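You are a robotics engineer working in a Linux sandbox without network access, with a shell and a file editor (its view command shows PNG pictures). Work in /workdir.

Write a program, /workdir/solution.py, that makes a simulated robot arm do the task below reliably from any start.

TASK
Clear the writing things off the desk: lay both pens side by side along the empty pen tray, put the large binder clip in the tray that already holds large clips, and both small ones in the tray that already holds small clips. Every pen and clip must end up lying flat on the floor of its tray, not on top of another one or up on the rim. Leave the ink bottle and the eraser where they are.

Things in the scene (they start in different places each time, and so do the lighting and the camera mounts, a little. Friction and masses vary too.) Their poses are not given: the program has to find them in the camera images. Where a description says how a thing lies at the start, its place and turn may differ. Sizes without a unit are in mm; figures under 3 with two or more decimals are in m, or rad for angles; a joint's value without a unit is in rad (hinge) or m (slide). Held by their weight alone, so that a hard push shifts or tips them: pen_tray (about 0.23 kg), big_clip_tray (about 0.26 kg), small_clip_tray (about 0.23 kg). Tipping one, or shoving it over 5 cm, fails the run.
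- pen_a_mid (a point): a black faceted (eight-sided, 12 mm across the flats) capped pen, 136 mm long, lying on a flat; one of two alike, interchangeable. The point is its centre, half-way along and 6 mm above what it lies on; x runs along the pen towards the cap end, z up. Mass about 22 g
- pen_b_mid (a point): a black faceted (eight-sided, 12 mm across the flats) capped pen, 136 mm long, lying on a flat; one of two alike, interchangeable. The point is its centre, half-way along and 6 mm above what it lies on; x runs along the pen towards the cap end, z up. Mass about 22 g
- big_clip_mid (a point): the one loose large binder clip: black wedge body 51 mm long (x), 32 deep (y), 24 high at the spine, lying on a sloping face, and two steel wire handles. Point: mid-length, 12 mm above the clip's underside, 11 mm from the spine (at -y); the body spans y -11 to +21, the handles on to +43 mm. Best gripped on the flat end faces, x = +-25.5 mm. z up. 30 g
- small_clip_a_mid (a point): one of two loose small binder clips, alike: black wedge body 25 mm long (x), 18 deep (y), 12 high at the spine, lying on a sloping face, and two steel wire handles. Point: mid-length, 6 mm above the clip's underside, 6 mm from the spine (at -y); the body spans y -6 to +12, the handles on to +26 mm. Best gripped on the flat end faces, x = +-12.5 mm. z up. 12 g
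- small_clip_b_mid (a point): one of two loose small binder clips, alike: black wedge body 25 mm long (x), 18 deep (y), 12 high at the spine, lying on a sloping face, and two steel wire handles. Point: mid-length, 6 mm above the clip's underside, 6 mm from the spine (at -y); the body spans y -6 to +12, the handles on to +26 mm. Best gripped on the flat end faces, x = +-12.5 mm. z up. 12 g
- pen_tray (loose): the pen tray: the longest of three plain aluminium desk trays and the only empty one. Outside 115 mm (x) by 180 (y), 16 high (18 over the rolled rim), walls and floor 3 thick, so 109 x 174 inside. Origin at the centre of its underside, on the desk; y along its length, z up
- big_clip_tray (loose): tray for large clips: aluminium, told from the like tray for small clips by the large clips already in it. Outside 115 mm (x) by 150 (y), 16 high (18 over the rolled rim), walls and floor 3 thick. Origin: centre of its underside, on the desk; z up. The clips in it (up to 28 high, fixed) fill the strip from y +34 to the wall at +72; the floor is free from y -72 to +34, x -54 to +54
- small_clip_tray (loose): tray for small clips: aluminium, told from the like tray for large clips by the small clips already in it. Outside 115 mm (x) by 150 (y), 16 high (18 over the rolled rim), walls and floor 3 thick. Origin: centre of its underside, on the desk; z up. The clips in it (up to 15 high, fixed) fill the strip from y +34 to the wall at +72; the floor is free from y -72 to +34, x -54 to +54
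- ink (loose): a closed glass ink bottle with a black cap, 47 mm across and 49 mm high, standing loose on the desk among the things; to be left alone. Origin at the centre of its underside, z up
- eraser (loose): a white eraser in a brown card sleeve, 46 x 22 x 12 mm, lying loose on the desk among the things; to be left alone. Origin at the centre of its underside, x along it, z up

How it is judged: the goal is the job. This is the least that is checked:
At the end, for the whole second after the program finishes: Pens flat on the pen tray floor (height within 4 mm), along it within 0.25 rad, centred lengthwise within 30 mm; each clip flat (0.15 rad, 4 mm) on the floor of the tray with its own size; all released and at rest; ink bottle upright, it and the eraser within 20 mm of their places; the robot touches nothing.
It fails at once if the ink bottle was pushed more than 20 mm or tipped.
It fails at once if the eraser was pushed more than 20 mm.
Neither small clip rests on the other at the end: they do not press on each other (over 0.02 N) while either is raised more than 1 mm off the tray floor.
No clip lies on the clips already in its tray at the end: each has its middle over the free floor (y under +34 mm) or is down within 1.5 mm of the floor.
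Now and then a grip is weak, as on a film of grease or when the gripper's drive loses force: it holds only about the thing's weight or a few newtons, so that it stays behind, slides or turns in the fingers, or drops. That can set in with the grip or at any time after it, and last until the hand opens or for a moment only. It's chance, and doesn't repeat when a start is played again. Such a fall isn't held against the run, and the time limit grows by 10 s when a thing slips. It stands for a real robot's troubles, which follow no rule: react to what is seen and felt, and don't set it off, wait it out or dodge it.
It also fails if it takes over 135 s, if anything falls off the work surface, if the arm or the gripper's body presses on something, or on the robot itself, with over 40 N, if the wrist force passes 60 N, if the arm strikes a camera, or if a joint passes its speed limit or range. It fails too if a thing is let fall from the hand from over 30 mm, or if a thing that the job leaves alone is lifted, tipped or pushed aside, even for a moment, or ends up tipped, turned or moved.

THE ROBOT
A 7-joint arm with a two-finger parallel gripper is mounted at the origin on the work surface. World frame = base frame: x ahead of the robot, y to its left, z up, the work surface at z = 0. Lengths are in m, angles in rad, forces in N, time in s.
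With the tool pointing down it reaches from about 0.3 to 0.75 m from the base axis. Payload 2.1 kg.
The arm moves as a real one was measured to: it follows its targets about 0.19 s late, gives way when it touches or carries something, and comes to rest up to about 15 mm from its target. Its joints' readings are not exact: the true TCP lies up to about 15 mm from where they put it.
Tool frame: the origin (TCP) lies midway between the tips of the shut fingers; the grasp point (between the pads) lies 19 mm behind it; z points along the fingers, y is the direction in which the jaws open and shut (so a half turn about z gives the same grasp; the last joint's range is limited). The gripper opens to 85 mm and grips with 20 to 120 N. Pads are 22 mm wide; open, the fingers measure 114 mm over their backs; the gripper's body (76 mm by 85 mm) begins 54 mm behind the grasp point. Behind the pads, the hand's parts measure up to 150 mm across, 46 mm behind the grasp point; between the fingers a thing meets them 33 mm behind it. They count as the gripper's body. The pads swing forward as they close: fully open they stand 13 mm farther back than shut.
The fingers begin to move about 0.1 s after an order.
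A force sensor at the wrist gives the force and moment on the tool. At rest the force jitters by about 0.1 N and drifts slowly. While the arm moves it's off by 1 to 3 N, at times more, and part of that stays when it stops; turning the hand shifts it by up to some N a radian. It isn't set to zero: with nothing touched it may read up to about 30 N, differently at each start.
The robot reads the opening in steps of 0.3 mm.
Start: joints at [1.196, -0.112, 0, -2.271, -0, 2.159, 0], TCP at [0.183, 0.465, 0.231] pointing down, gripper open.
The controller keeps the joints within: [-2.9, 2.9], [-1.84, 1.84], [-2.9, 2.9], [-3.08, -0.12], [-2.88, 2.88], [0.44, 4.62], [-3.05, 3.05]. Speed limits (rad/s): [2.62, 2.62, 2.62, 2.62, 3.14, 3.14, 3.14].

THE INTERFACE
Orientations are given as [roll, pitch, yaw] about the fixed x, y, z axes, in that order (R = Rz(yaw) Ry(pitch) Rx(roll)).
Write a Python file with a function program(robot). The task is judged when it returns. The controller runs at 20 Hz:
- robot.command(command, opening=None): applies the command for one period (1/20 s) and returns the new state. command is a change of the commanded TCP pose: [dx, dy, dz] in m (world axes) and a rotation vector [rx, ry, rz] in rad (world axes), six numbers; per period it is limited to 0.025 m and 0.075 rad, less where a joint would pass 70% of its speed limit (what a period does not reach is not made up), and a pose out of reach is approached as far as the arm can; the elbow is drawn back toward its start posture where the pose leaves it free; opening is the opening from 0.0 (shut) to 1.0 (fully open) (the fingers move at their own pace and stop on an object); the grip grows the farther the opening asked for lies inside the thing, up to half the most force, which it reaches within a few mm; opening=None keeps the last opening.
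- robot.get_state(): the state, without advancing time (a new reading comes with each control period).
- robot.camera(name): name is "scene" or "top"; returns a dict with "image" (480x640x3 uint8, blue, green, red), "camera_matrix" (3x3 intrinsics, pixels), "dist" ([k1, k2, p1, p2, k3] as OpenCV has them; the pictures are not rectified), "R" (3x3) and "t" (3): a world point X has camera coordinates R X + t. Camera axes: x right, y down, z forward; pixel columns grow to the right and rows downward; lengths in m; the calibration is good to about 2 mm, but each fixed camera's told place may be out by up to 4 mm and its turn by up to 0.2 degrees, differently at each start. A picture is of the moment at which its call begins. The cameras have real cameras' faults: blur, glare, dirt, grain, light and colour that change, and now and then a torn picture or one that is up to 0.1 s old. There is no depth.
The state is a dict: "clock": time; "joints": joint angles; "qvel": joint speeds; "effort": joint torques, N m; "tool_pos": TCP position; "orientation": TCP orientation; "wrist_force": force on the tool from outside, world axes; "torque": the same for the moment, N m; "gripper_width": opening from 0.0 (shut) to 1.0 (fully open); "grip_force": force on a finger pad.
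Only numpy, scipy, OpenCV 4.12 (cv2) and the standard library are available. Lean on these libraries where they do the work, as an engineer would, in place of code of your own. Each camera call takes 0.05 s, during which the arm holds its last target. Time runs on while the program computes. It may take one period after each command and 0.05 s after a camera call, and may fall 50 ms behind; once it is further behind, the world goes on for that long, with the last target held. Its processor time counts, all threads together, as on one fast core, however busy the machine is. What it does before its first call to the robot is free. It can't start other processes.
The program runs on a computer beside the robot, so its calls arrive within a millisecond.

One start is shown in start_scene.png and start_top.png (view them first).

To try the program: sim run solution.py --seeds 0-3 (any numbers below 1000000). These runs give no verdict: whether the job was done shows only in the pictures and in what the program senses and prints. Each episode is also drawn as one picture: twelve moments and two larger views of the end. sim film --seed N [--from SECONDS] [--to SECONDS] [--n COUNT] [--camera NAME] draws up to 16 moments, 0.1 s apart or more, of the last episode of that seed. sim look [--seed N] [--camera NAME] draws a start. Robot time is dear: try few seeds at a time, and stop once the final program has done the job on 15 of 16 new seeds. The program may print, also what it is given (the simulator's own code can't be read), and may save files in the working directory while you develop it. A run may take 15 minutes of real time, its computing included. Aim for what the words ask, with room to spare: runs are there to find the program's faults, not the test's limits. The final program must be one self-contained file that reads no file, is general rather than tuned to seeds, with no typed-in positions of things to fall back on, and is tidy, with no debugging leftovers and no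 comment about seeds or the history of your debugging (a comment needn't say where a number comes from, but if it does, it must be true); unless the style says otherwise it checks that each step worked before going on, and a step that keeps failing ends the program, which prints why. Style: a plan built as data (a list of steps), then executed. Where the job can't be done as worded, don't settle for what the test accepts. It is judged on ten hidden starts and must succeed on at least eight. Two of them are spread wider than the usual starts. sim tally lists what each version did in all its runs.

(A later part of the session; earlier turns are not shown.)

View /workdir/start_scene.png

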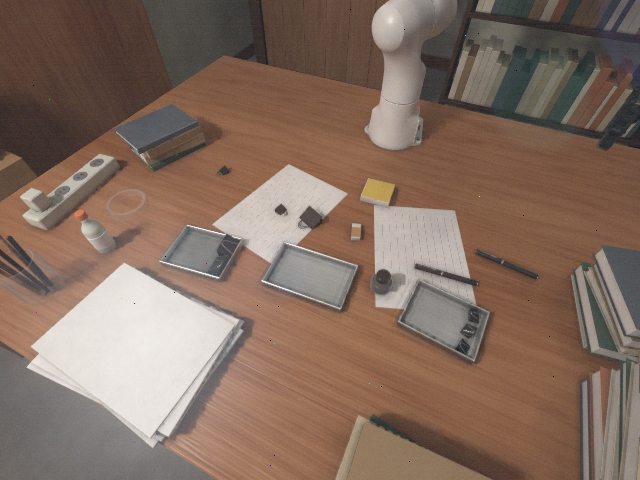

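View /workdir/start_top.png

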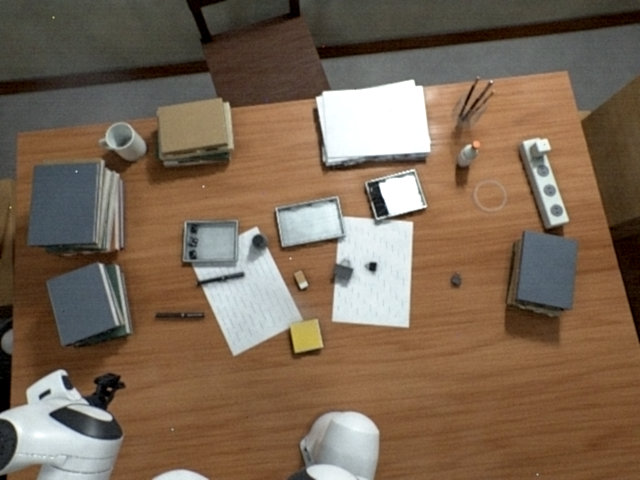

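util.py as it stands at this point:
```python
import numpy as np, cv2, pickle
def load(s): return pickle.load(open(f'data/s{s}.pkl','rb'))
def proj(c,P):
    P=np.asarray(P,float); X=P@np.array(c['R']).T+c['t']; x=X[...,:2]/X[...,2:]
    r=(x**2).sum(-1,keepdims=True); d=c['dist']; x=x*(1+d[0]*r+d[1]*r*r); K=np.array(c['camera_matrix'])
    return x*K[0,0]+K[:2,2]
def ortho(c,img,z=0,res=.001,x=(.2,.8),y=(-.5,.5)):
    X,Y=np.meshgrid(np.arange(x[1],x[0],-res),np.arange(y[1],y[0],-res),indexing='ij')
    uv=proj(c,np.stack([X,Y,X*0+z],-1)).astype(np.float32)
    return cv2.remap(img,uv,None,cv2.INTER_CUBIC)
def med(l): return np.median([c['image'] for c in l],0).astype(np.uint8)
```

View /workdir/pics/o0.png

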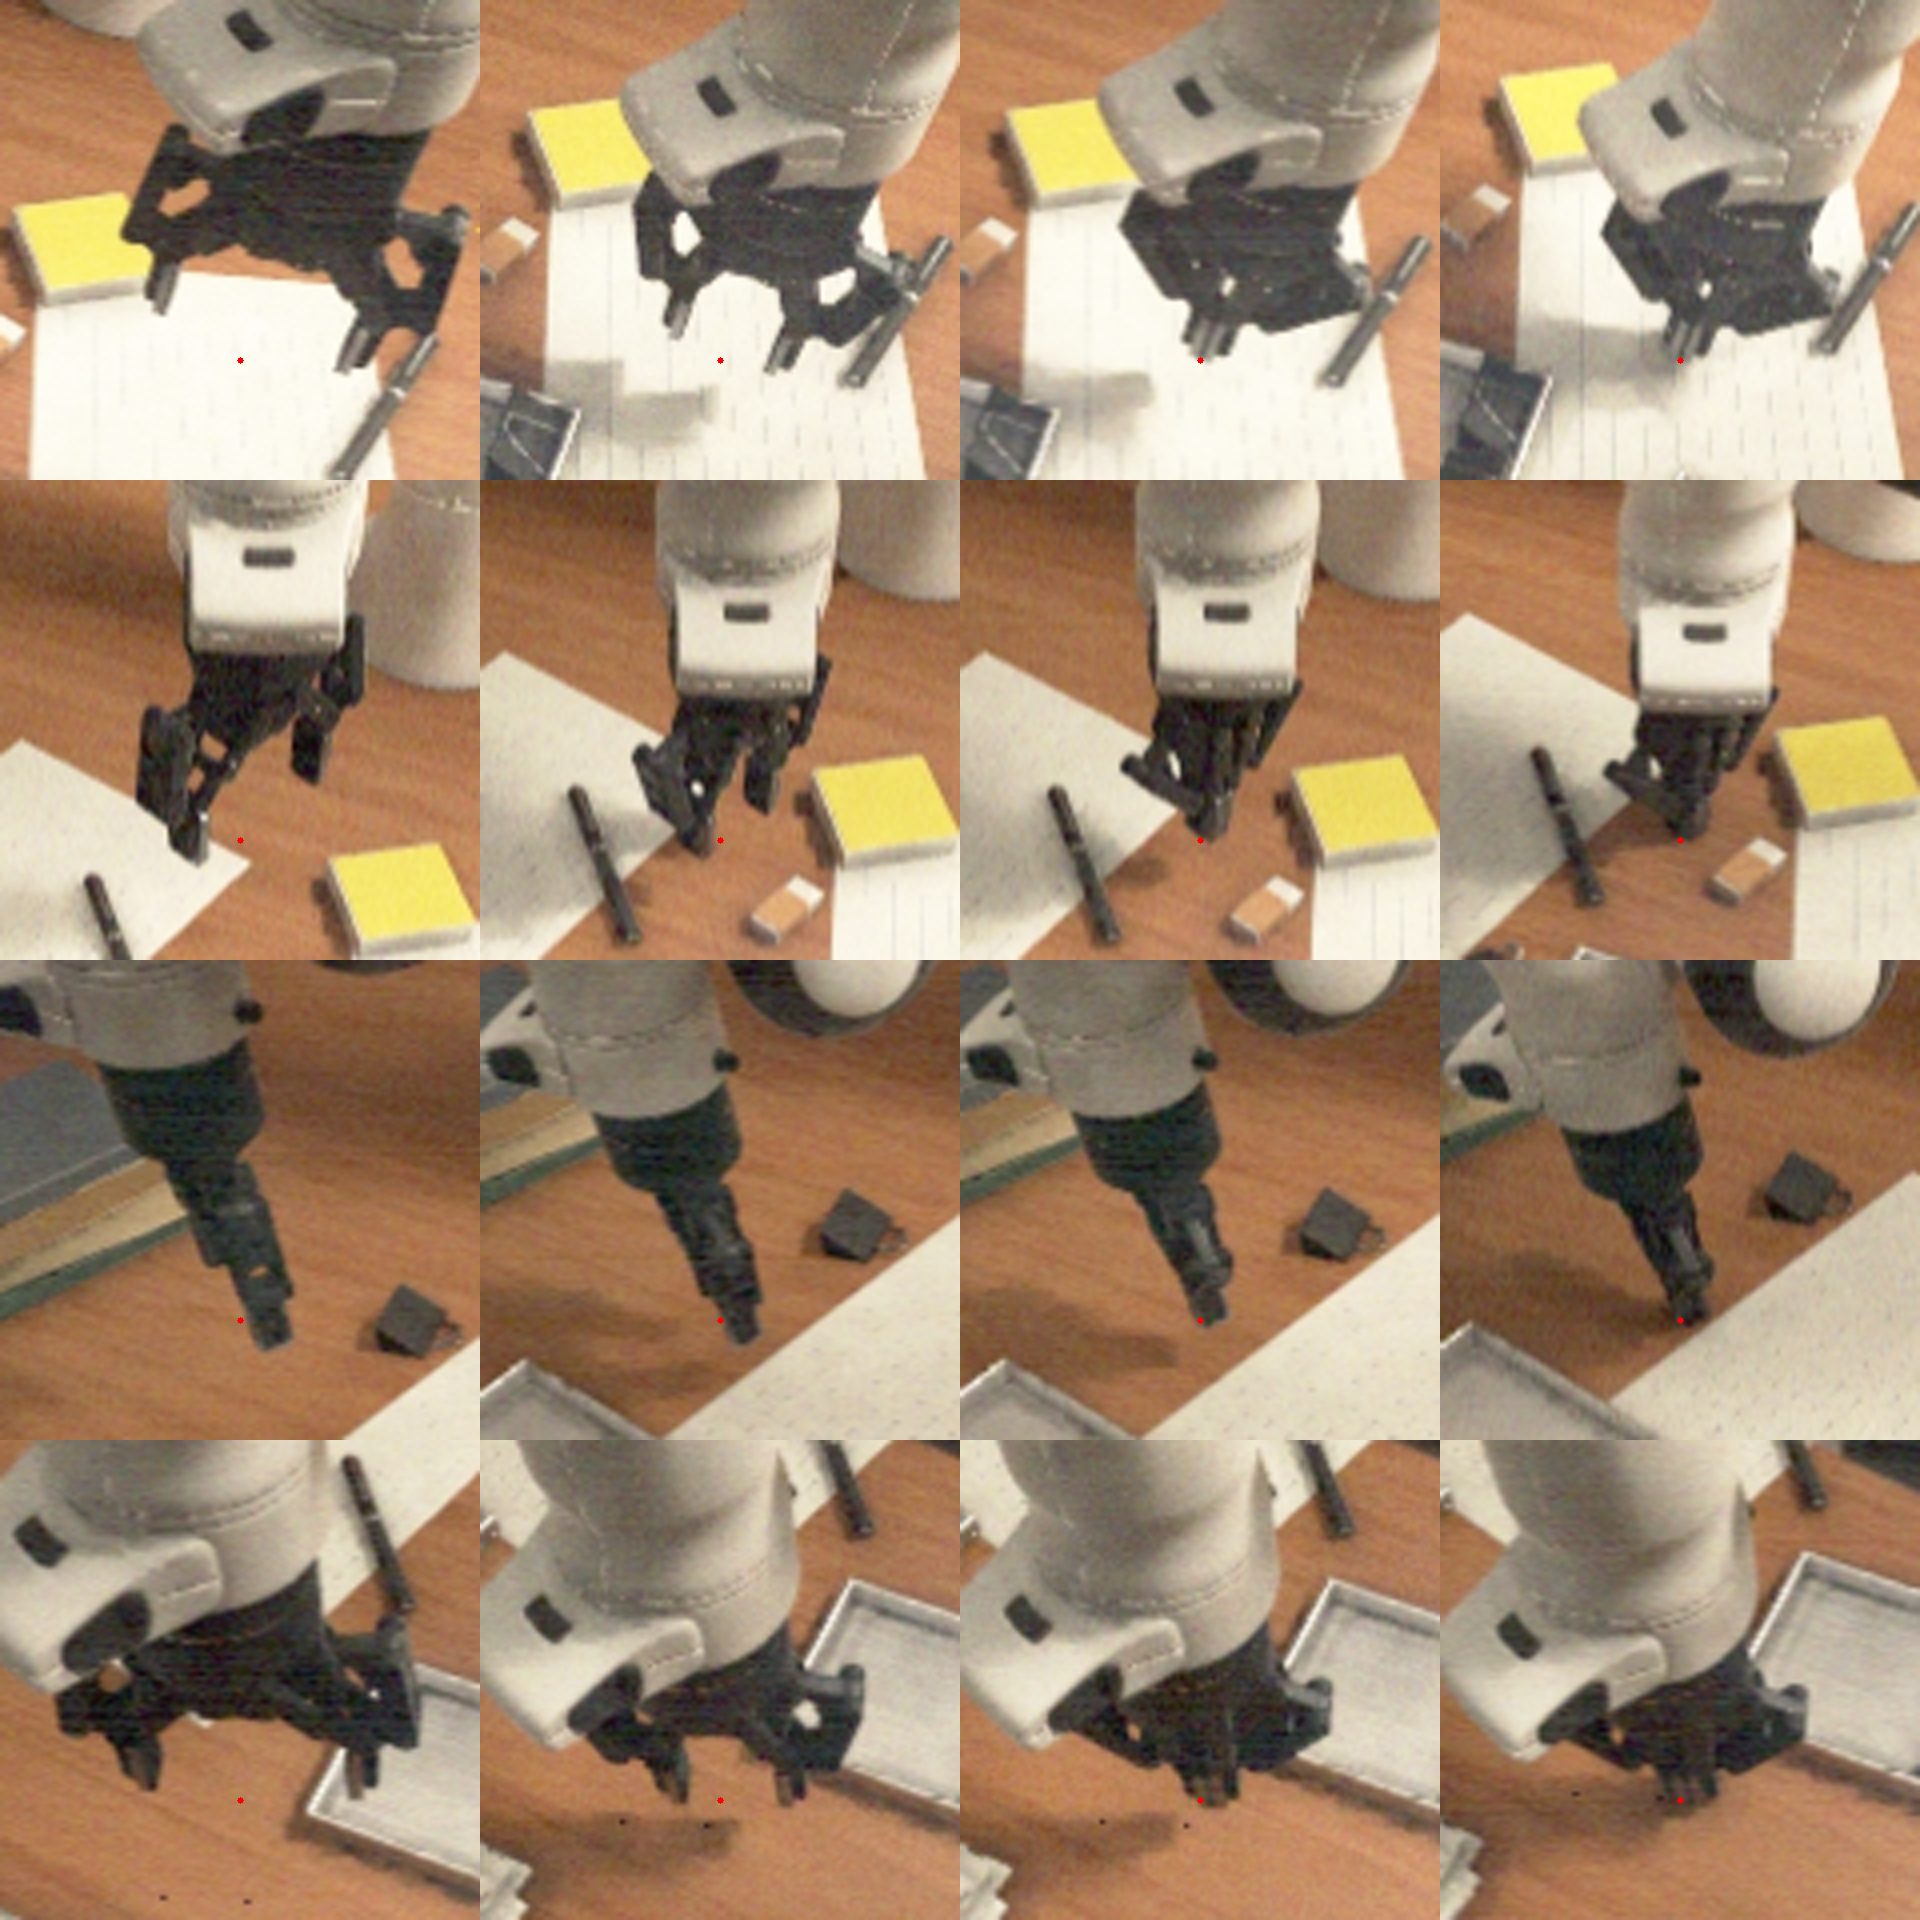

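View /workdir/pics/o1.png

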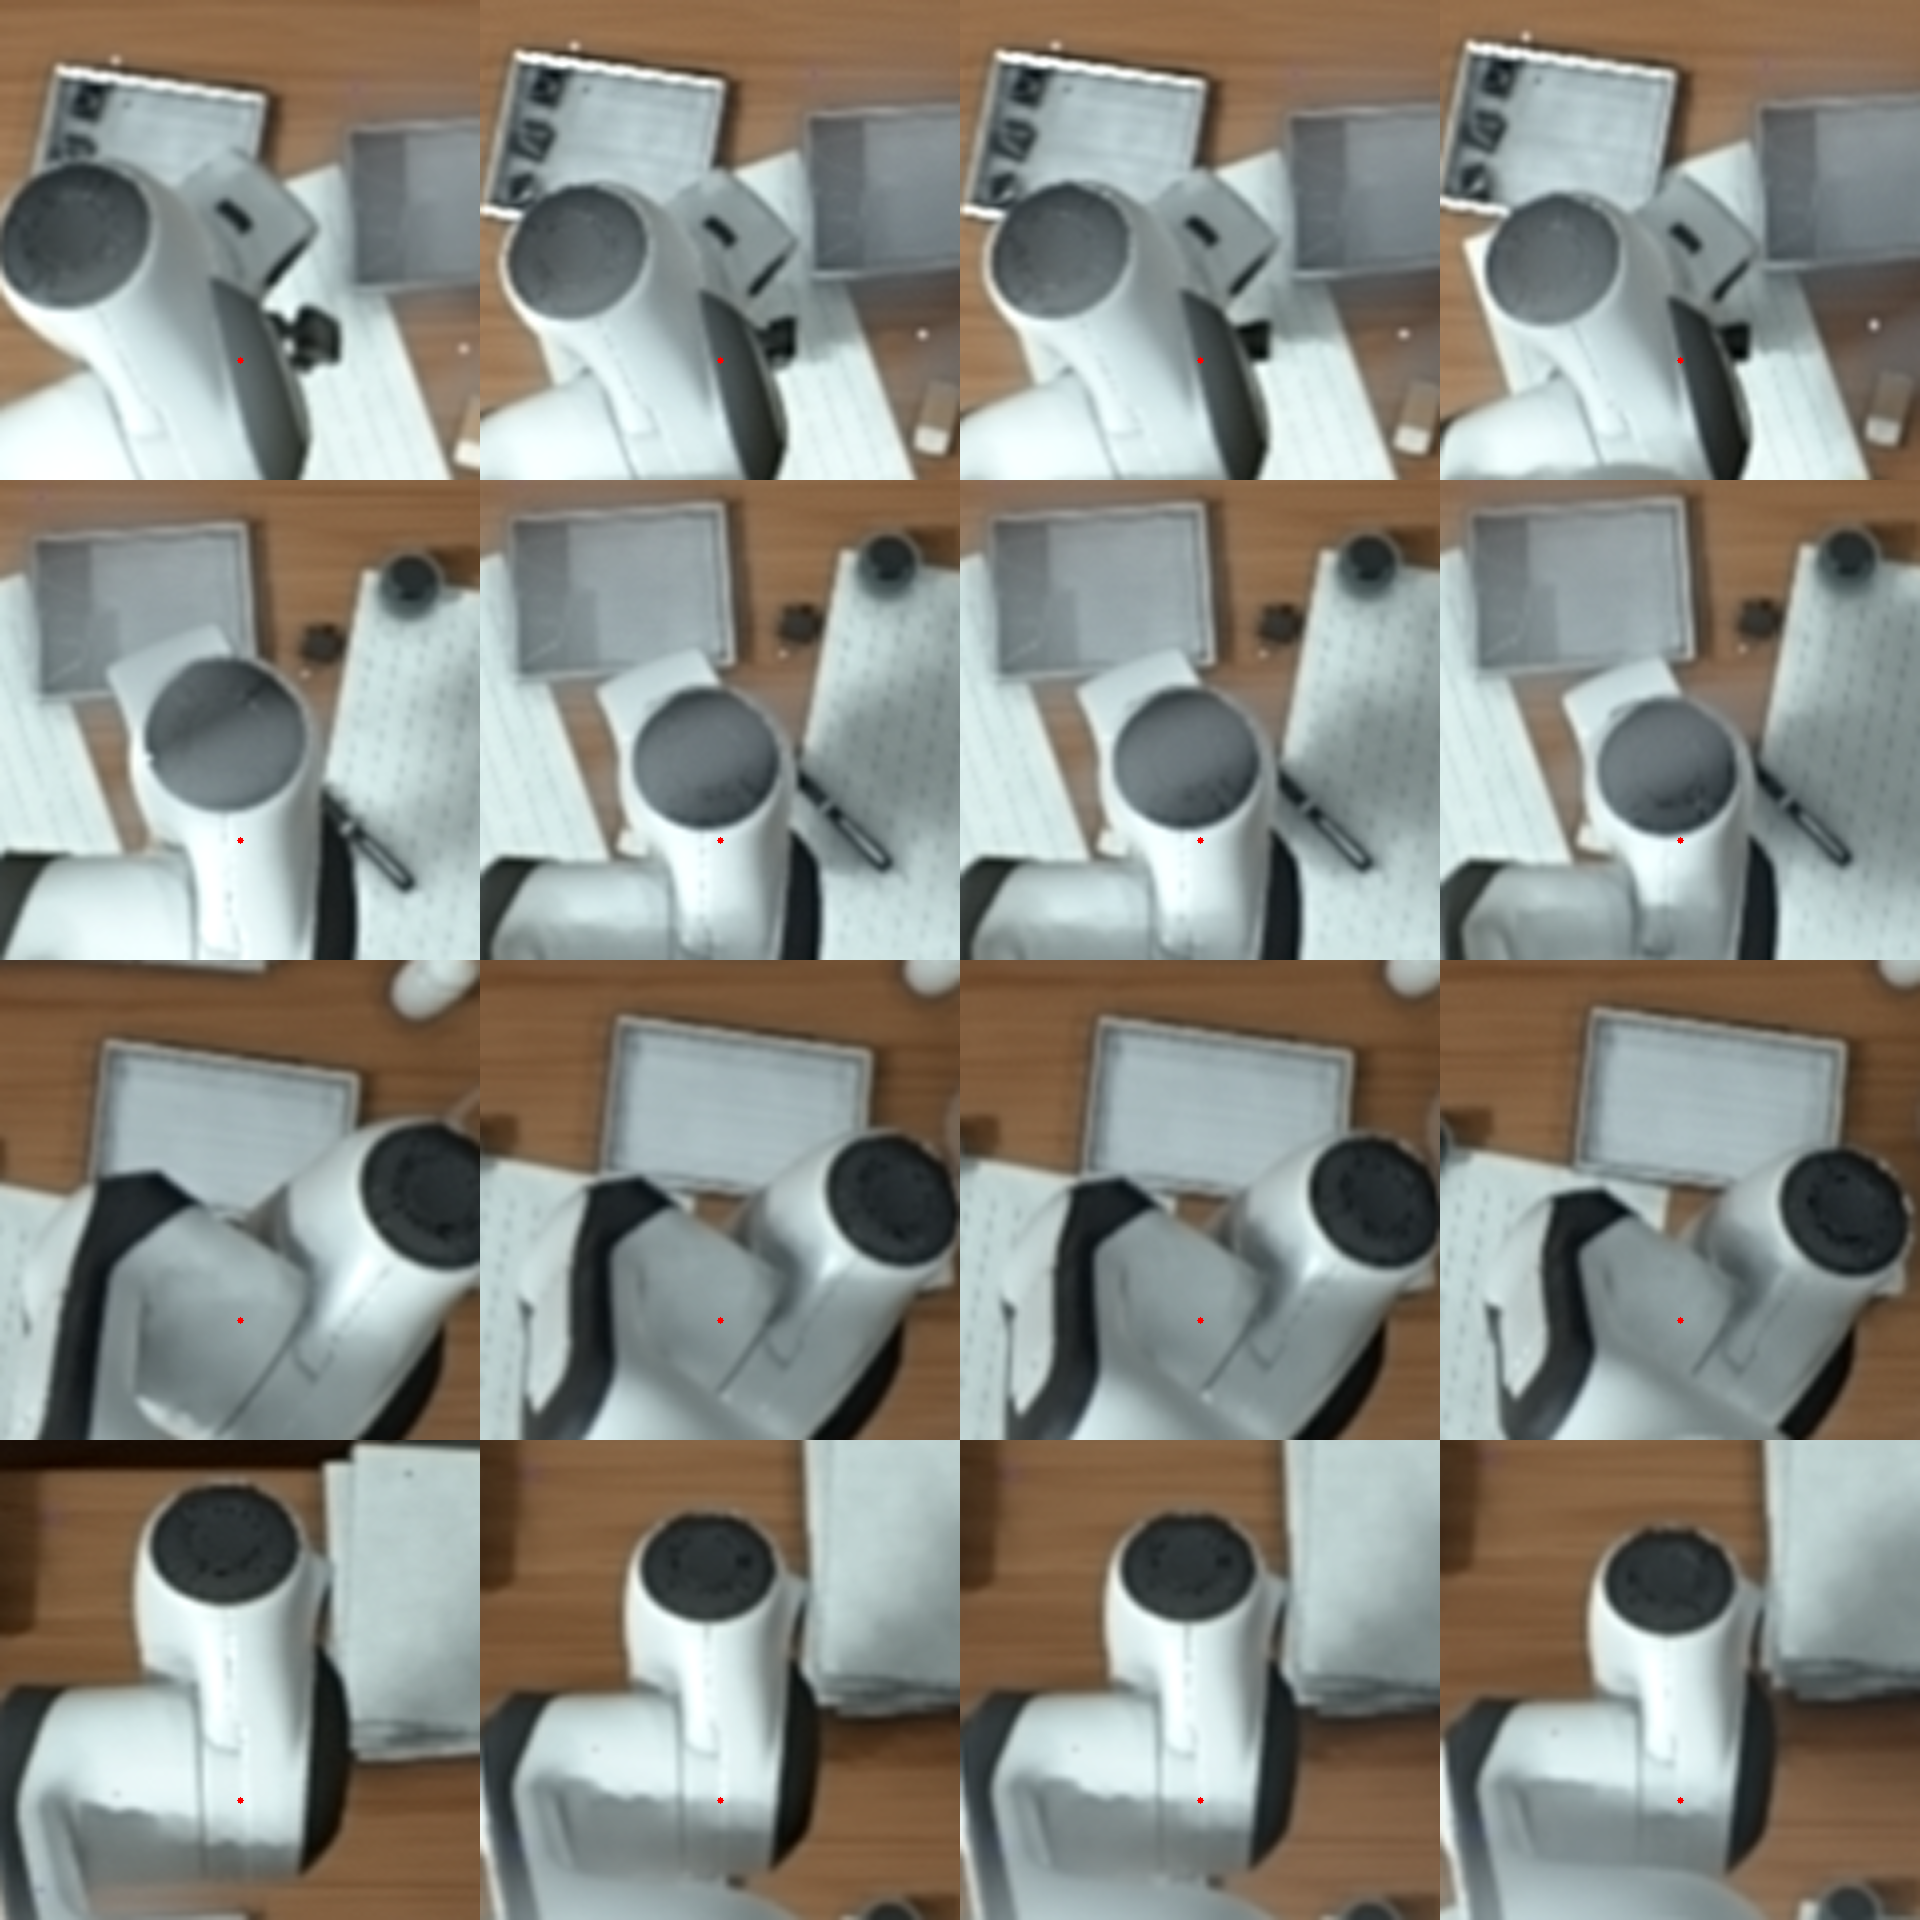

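```bash
cd /workdir; python3 -c "
from util import *
# picture coordinates read off the earlier mosaics
L={0:[(762,406),(85,306),(535,196),(598,155)],1:[(841,870),(716,868),(513,748),(408,703)],2:[(312,1193),(645,1301),(92,1368),(470,1215)],4:[(845,397),(333,296),(564,274),(540,212)],8:[(828,362),(710,341),(438,178),(602,183)],9:[(610,798),(405,737),(153,903),(530,692)]}
rows=[]
for s,l in L.items():
  d=load(s);r=[]
  for u,v in l:
    P=[.75-(v/.966-500*(s%4))*.001,.5-u/.966*.001,.008]
    for n in ('top','scene'):
      q=proj(d[n][0],P); r.append(cv2.resize(cv2.getRectSubPix(med(d[n]),(41,41),tuple(np.round(q))),None,fx=6,fy=6,interpolation=cv2.INTER_NEAREST))
  rows.append(np.hstack(r))
cv2.imwrite('pics/o0.png',np.vstack(rows))
"
```

View /workdir/pics/o0.png

View /workdir/pics/film_25_0.png

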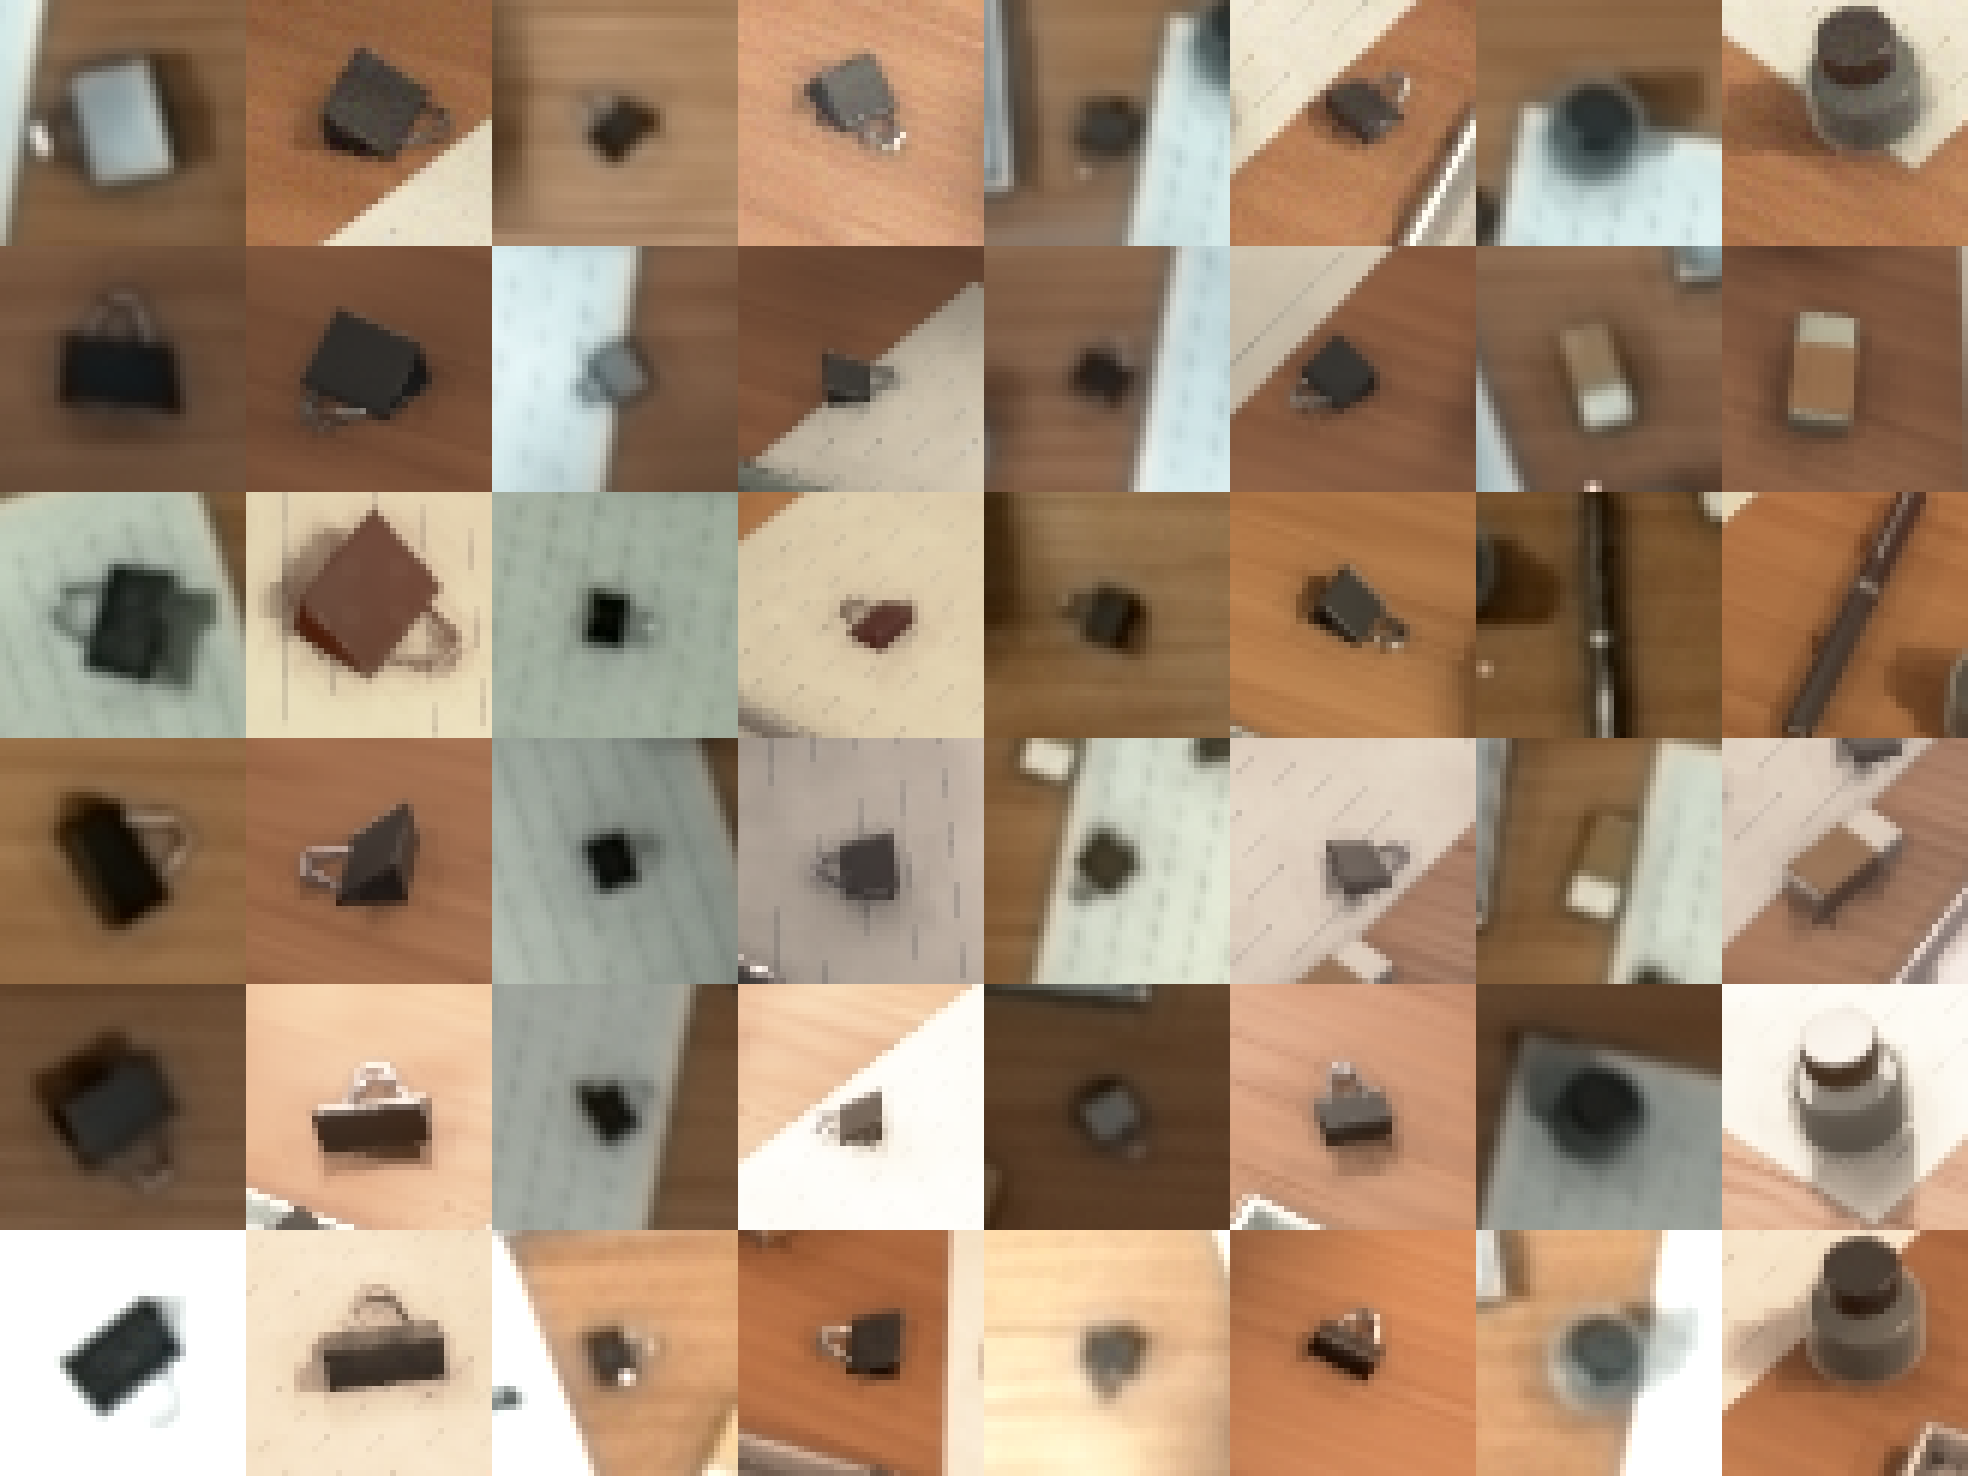

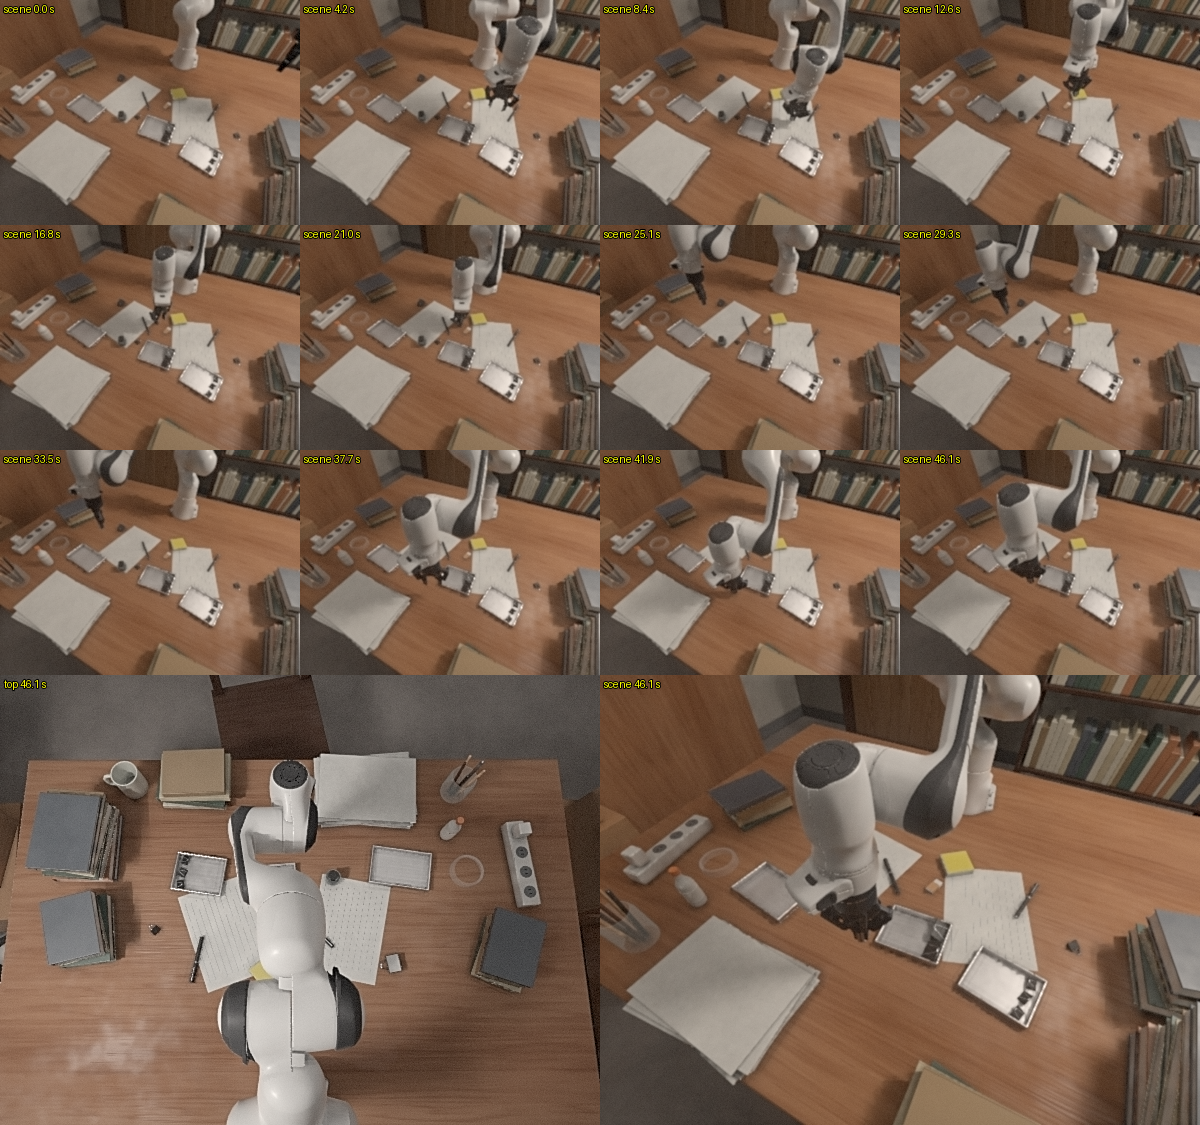

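```bash
cd /workdir; cat > v1.py <<'E'
from dataclasses import dataclass, field

import cv2
import numpy as np
from scipy import ndimage, optimize
from scipy.spatial.transform import Rotation

cv2.setNumThreads(1)
MM = 0.001


# ---------------------------------------------------------------- geometry

def wrap(angle, period=2 * np.pi):
    return (angle + period / 2) % period - period / 2


def turn(yaw):
    c, s = np.cos(yaw), np.sin(yaw)
    return np.array([[c, -s], [s, c]])


def to_world(pose, points):
    """Points (2D or 3D) from the frame at pose = (x, y, yaw) to the world."""
    out = np.array(points, float)
    out[..., :2] = out[..., :2] @ turn(pose[2]).T + pose[:2]
    return out


def to_local(pose, points):
    return (np.asarray(points)[..., :2] - pose[:2]) @ turn(pose[2])


def rectangle(x0, x1, y0, y1):
    return np.array([[x0, y0], [x1, y0], [x1, y1], [x0, y1]], float)


# ---------------------------------------------------------------- desk maps
# Pictures are projected onto the desk plane: columns along x, rows along y.

CELL = 2 * MM
MAP_ORIGIN = np.array([0.16, -0.60])
MAP_SHAPE = (600, 350)
MAP_XY = np.dstack(np.indices(MAP_SHAPE)[::-1]) * CELL + MAP_ORIGIN


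def to_cell(xy):
    return (np.asarray(xy) - MAP_ORIGIN) / CELL


def blur(image, sigma):
    return cv2.GaussianBlur(image, (0, 0), sigma)


def disc(radius):
    return cv2.getStructuringElement(cv2.MORPH_ELLIPSE, (2 * radius + 1,) * 2)


def median(image, size):
    return cv2.medianBlur(np.clip(image + 0.5, 0, 255).astype(np.uint8), size).astype(np.float32)


def length(colours):
    return np.sqrt(np.einsum("...i,...i", colours, colours))


def sample(image, cells):
    return ndimage.map_coordinates(image, [cells[..., 1], cells[..., 0]], order=1, mode="nearest")


def fill(canvas, cells, value=1):
    """Paint the convex hull of the cells."""
    hull = cv2.convexHull(np.round(cells * 16).astype(np.int32))
    return cv2.fillConvexPoly(canvas, hull, value, shift=4)


class View:
    """The median of some frames from one camera, which drops grain and torn frames."""

    def __init__(self, frames, shift=(0.0, 0.0)):
        first = frames[0]
        self.image = np.median([f["image"] for f in frames], axis=0).astype(np.float32)
        self.K, self.dist, self.R = (np.array(first[k], float) for k in ("camera_matrix", "dist", "R"))
        self.centre = -self.R.T @ first["t"] + np.r_[shift, 0]

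    def pixels(self, points):
        rays = (points - self.centre) @ self.R.T
        xy = rays[..., :2] / rays[..., 2:]
        r2 = (xy ** 2).sum(-1, keepdims=True)
        return xy * (1 + self.dist[0] * r2 + self.dist[1] * r2 ** 2) * np.diag(self.K)[:2] + self.K[:2, 2]

    def map(self, z=0.0):
        uv = self.pixels(np.dstack([MAP_XY, np.full(MAP_SHAPE, z)])).astype(np.float32)
        return cv2.remap(self.image, uv, None, cv2.INTER_CUBIC, borderMode=cv2.BORDER_REPLICATE).clip(0, 255)

    def cells(self, points):
        """Where world points show in this camera's map of the desk plane."""
        c = self.centre
        return to_cell(c[:2] + (points[..., :2] - c[:2]) * c[2] / (c[2] - points[..., 2:]))


# ---------------------------------------------------------------- trays

TRAY_WIDTH, PEN_TRAY_LENGTH, CLIP_TRAY_LENGTH = 115 * MM, 180 * MM, 150 * MM
TRAY_WALL, TRAY_RIM = 3 * MM, 17 * MM
STOCK_FROM = 34 * MM   # the clips already in a tray lie beyond this y


@dataclass
class Tray:
    pose: np.ndarray
    length: float

    def outline(self, z, grow=0.0):
        w, l = TRAY_WIDTH / 2 + grow, self.length / 2 + grow
        return to_world(self.pose, np.c_[rectangle(-w, w, -l, l), np.full(4, z)])

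    def rim(self, count=40):
        corners = self.outline(TRAY_RIM, -TRAY_WALL / 2)
        return np.linspace(corners, np.roll(corners, -1, 0), count, endpoint=False).reshape(-1, 3)


def search_rims(rim_maps):
    """Best rectangle score and yaw at each cell of a half-size map, for each tray length."""
    tensors = []
    for image in rim_maps:
        log = np.log(blur(image, 0.7) + 10)
        gx, gy = (cv2.Sobel(log, -1, *d, scale=1 / 8) for d in ((1, 0), (0, 1)))
        xx, yy, xy = (cv2.pyrDown((a * b).mean(-1)) for a, b in ((gx, gx), (gy, gy), (gx, gy)))
        tensors.append(np.dstack([xx - yy, 2 * xy]) / (xx + yy + 0.03 ** 2)[..., None])
    tensor = sum(tensors) / len(tensors)
    h, w = tensor.shape[:2]
    side = int(np.hypot(h, w))
    yaws = np.radians(np.arange(-90, 90, 2.5))
    scores = {PEN_TRAY_LENGTH: [], CLIP_TRAY_LENGTH: []}
    for yaw in yaws:
        warp = cv2.getRotationMatrix2D((w / 2, h / 2), np.degrees(yaw), 1)
        warp[:, 2] += (side - w) / 2, (side - h) / 2
        across = cv2.warpAffine(tensor @ np.float32([np.cos(2 * yaw), np.sin(2 * yaw)]), warp, (side, side))
        for size, stack in scores.items():
            a, b = (round((s - TRAY_WALL) / (4 * CELL)) for s in (TRAY_WIDTH, size))
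            sides, ends = cv2.blur(across, (1, 2 * b - 1)), -cv2.blur(across, (2 * a - 1, 1))
            edges = np.array([np.roll(sides, a, 1), np.roll(sides, -a, 1), np.roll(ends, b, 0), np.roll(ends, -b, 0)])
            stack.append(cv2.warpAffine((edges.min(0) + edges.mean(0)) / 2, warp, (w, h),
                                        flags=cv2.INTER_LINEAR | cv2.WARP_INVERSE_MAP))
    return {size: (np.max(stack, 0), yaws[np.argmax(stack, 0)]) for size, stack in scores.items()}
E
cat > t1.py <<'E'
from v1 import *
import util,time
for s in range(24):
    d=util.load(s); V=[View(d[n][:5]) for n in('scene','top')]
    t=time.process_time(); M=[v.map(TRAY_RIM) for v in V]; r=search_rims(M); o=''
    for L,(sc,yw) in r.items():
        pk=np.argwhere((sc==ndimage.maximum_filter(sc,21))); pk=sorted(pk,key=lambda p:-sc[tuple(p)])[:4]
        o+=f' | {L} '+' '.join(f'{sc[tuple(p)]:.2f}({MAP_XY[tuple(2*p)][0]:.2f},{MAP_XY[tuple(2*p)][1]:.2f},{yw[tuple(p)]:.2f})' for p in pk)
    print(s,round(time.process_time()-t,2),o)
E
OMP_NUM_THREADS=1 python3 t1.py
```

```text
0 0.24  | 0.18 0.76(0.61,-0.32,-0.13) 0.37(0.57,0.02,0.04) 0.37(0.59,0.23,-0.13) 0.36(0.57,0.06,0.09) | 0.15 0.70(0.59,0.28,-0.17) 0.70(0.56,0.07,0.04) 0.31(0.61,-0.31,-0.13) 0.23(0.60,-0.49,-0.04)
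1 0.2  | 0.18 0.70(0.64,-0.05,0.13) 0.33(0.49,-0.21,-0.04) 0.28(0.65,0.23,-0.04) 0.26(0.48,0.00,1.35) | 0.15 0.71(0.65,0.23,0.00) 0.66(0.49,-0.21,0.00) 0.28(0.50,-0.12,-1.57) 0.24(0.53,-0.01,1.31)
2 0.2  | 0.18 0.81(0.48,0.39,-0.13) 0.63(0.54,-0.16,-0.13) 0.49(0.68,0.07,-0.13) 0.29(0.36,0.36,0.00) | 0.15 0.79(0.68,0.07,-0.13) 0.73(0.54,-0.17,-0.09) 0.29(0.37,0.37,0.22) 0.28(0.47,0.39,0.09)
3 0.2  | 0.18 0.80(0.62,-0.10,0.04) 0.45(0.64,-0.33,-0.17) 0.43(0.58,0.23,0.09) 0.31(0.37,0.38,0.26) | 0.15 0.75(0.58,0.24,0.00) 0.74(0.64,-0.33,-0.09) 0.32(0.62,-0.10,0.04) 0.25(0.61,0.39,0.00)
4 0.21  | 0.18 0.68(0.60,0.28,-0.09) 0.50(0.56,0.01,-0.04) 0.27(0.65,-0.19,-0.04) 0.22(0.62,0.46,-0.09) | 0.15 0.78(0.65,-0.20,-0.04) 0.72(0.56,0.06,-0.13) 0.26(0.66,-0.06,-1.44) 0.25(0.59,0.45,-0.09)
5 0.21  | 0.18 0.76(0.65,-0.29,-0.04) 0.44(0.66,0.16,-0.09) 0.44(0.66,-0.01,-0.04) 0.42(0.66,-0.14,1.48) | 0.15 0.82(0.66,-0.01,-0.09) 0.78(0.67,0.22,-0.17) 0.57(0.66,-0.14,1.48) 0.32(0.65,-0.29,-0.04)
6 0.22  | 0.18 0.68(0.50,-0.24,-0.04) 0.28(0.62,0.34,1.44) 0.26(0.66,0.01,0.31) 0.24(0.46,0.43,0.17) | 0.15 0.67(0.66,0.01,0.09) 0.63(0.60,0.37,-0.04) 0.28(0.61,0.46,-0.13) 0.20(0.37,-0.19,1.35)
7 0.21  | 0.18 0.76(0.59,-0.27,-0.09) 0.39(0.69,0.00,-1.44) 0.34(0.64,0.24,1.48) 0.30(0.63,-0.01,-1.44) | 0.15 0.81(0.66,0.02,0.09) 0.73(0.61,0.26,-0.09) 0.35(0.65,0.12,0.04) 0.27(0.66,-0.12,-0.22)
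8 0.21  | 0.18 0.80(0.56,0.38,0.09) 0.51(0.51,-0.36,0.00) 0.46(0.68,0.11,-0.13) 0.28(0.50,-0.43,-0.13) | 0.15 0.78(0.51,-0.37,-0.09) 0.77(0.68,0.10,-0.09) 0.30(0.56,0.37,0.09) 0.21(0.66,0.24,-1.31)
9 0.21  | 0.18 0.70(0.60,-0.22,0.09) 0.37(0.64,0.27,-0.09) 0.34(0.61,0.10,0.00) 0.30(0.63,0.44,0.00) | 0.15 0.74(0.61,0.08,0.13) 0.70(0.64,0.28,-0.13) 0.32(0.60,-0.21,0.13) 0.26(0.40,0.03,-1.44)
10 0.21  | 0.18 0.73(0.47,-0.39,-0.09) 0.44(0.54,0.04,-1.48) 0.33(0.52,0.34,-0.04) 0.27(0.48,0.20,-1.44) | 0.15 0.77(0.56,0.06,0.09) 0.67(0.52,0.35,-0.04) 0.28(0.37,0.01,-1.44) 0.25(0.47,-0.38,-0.09)
11 0.2  | 0.18 0.62(0.49,0.31,-0.13) 0.30(0.56,-0.22,-0.13) 0.25(0.70,0.08,-0.13) 0.20(0.52,0.46,1.53) | 0.15 0.65(0.70,0.08,0.00) 0.48(0.55,-0.23,-0.09) 0.20(0.49,0.31,-0.13) 0.19(0.45,0.46,-1.53)
12 0.2  | 0.18 0.73(0.54,-0.34,-0.13) 0.58(0.67,-0.09,-0.09) 0.49(0.51,0.41,0.00) 0.25(0.36,0.02,-1.57) | 0.15 0.84(0.51,0.40,0.00) 0.73(0.67,-0.10,-0.13) 0.40(0.54,-0.33,-0.13) 0.26(0.40,0.44,0.00)
13 0.2  | 0.18 0.77(0.58,-0.28,-0.04) 0.41(0.71,0.07,-0.09) 0.37(0.57,0.27,0.09) 0.31(0.33,0.18,0.39) | 0.15 0.82(0.57,0.27,0.09) 0.78(0.71,0.07,-0.13) 0.30(0.58,-0.28,-0.09) 0.26(0.48,0.41,0.26)
14 0.2  | 0.18 0.78(0.66,0.02,0.09) 0.48(0.48,-0.34,0.04) 0.38(0.59,0.21,-0.13) 0.20(0.60,0.43,0.00) | 0.15 0.75(0.48,-0.34,0.09) 0.72(0.60,0.26,-0.13) 0.24(0.55,-0.01,0.04) 0.21(0.44,0.02,0.35)
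15 0.2  | 0.18 0.76(0.58,0.24,-0.13) 0.44(0.66,-0.20,-0.09) 0.43(0.71,0.04,0.13) 0.27(0.65,-0.08,1.53) | 0.15 0.82(0.71,0.05,0.09) 0.78(0.66,-0.21,-0.04) 0.34(0.67,-0.08,1.53) 0.29(0.58,0.23,-0.13)
16 0.2  | 0.18 0.70(0.59,-0.28,-0.04) 0.35(0.64,0.05,0.04) 0.26(0.51,0.32,0.00) 0.25(0.51,0.37,0.00) | 0.15 0.67(0.63,0.04,0.13) 0.59(0.51,0.38,0.09) 0.31(0.59,-0.28,-0.04) 0.16(0.51,0.46,-1.53)
17 0.2  | 0.18 0.67(0.59,0.28,0.00) 0.37(0.51,-0.24,0.13) 0.34(0.64,0.03,0.17) 0.30(0.61,0.45,-0.22) | 0.15 0.75(0.64,0.03,0.04) 0.68(0.52,-0.24,0.04) 0.30(0.61,0.42,-0.35) 0.28(0.46,0.40,0.13)
18 0.21  | 0.18 0.70(0.53,0.33,-0.13) 0.30(0.65,-0.27,-1.53) 0.25(0.64,0.11,0.04) 0.20(0.52,0.16,0.13) | 0.15 0.78(0.61,-0.25,0.00) 0.68(0.64,0.12,0.04) 0.29(0.51,0.18,-1.40) 0.21(0.62,-0.40,0.00)
19 0.2  | 0.18 0.83(0.65,-0.04,-0.13) 0.64(0.48,-0.36,0.00) 0.39(0.61,0.36,0.09) 0.24(0.63,0.49,1.53) | 0.15 0.83(0.61,0.36,0.00) 0.75(0.48,-0.37,0.00) 0.28(0.41,0.01,-0.61) 0.26(0.65,-0.03,-0.17)
20 0.2  | 0.18 0.85(0.63,0.30,0.00) 0.45(0.64,-0.30,0.04) 0.35(0.66,-0.17,-1.53) 0.28(0.65,-0.04,-0.13) | 0.15 0.82(0.63,-0.30,0.13) 0.77(0.64,-0.04,-0.04) 0.41(0.66,-0.17,-1.53) 0.28(0.64,0.30,0.04)
21 0.2  | 0.18 0.64(0.63,-0.31,-0.13) 0.50(0.64,0.13,-0.04) 0.32(0.67,-0.17,1.48) 0.29(0.48,0.04,-0.17) | 0.15 0.72(0.64,0.18,-0.09) 0.64(0.65,-0.04,0.04) 0.45(0.66,-0.17,1.48) 0.27(0.47,0.02,0.00)
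22 0.21  | 0.18 0.74(0.58,-0.30,0.04) 0.44(0.52,0.25,0.17) 0.40(0.62,0.03,-0.17) 0.30(0.60,-0.48,0.17) | 0.15 0.69(0.62,0.04,-0.13) 0.66(0.52,0.25,0.09) 0.31(0.57,-0.30,0.04) 0.22(0.50,0.03,0.09)
23 0.21  | 0.18 0.78(0.62,0.36,-0.13) 0.45(0.66,-0.23,-0.04) 0.29(0.60,0.12,-0.17) 0.27(0.35,0.02,-1.57) | 0.15 0.69(0.60,0.12,-0.09) 0.67(0.66,-0.24,-0.09) 0.33(0.34,0.02,1.53) 0.25(0.61,0.37,0.00)
```

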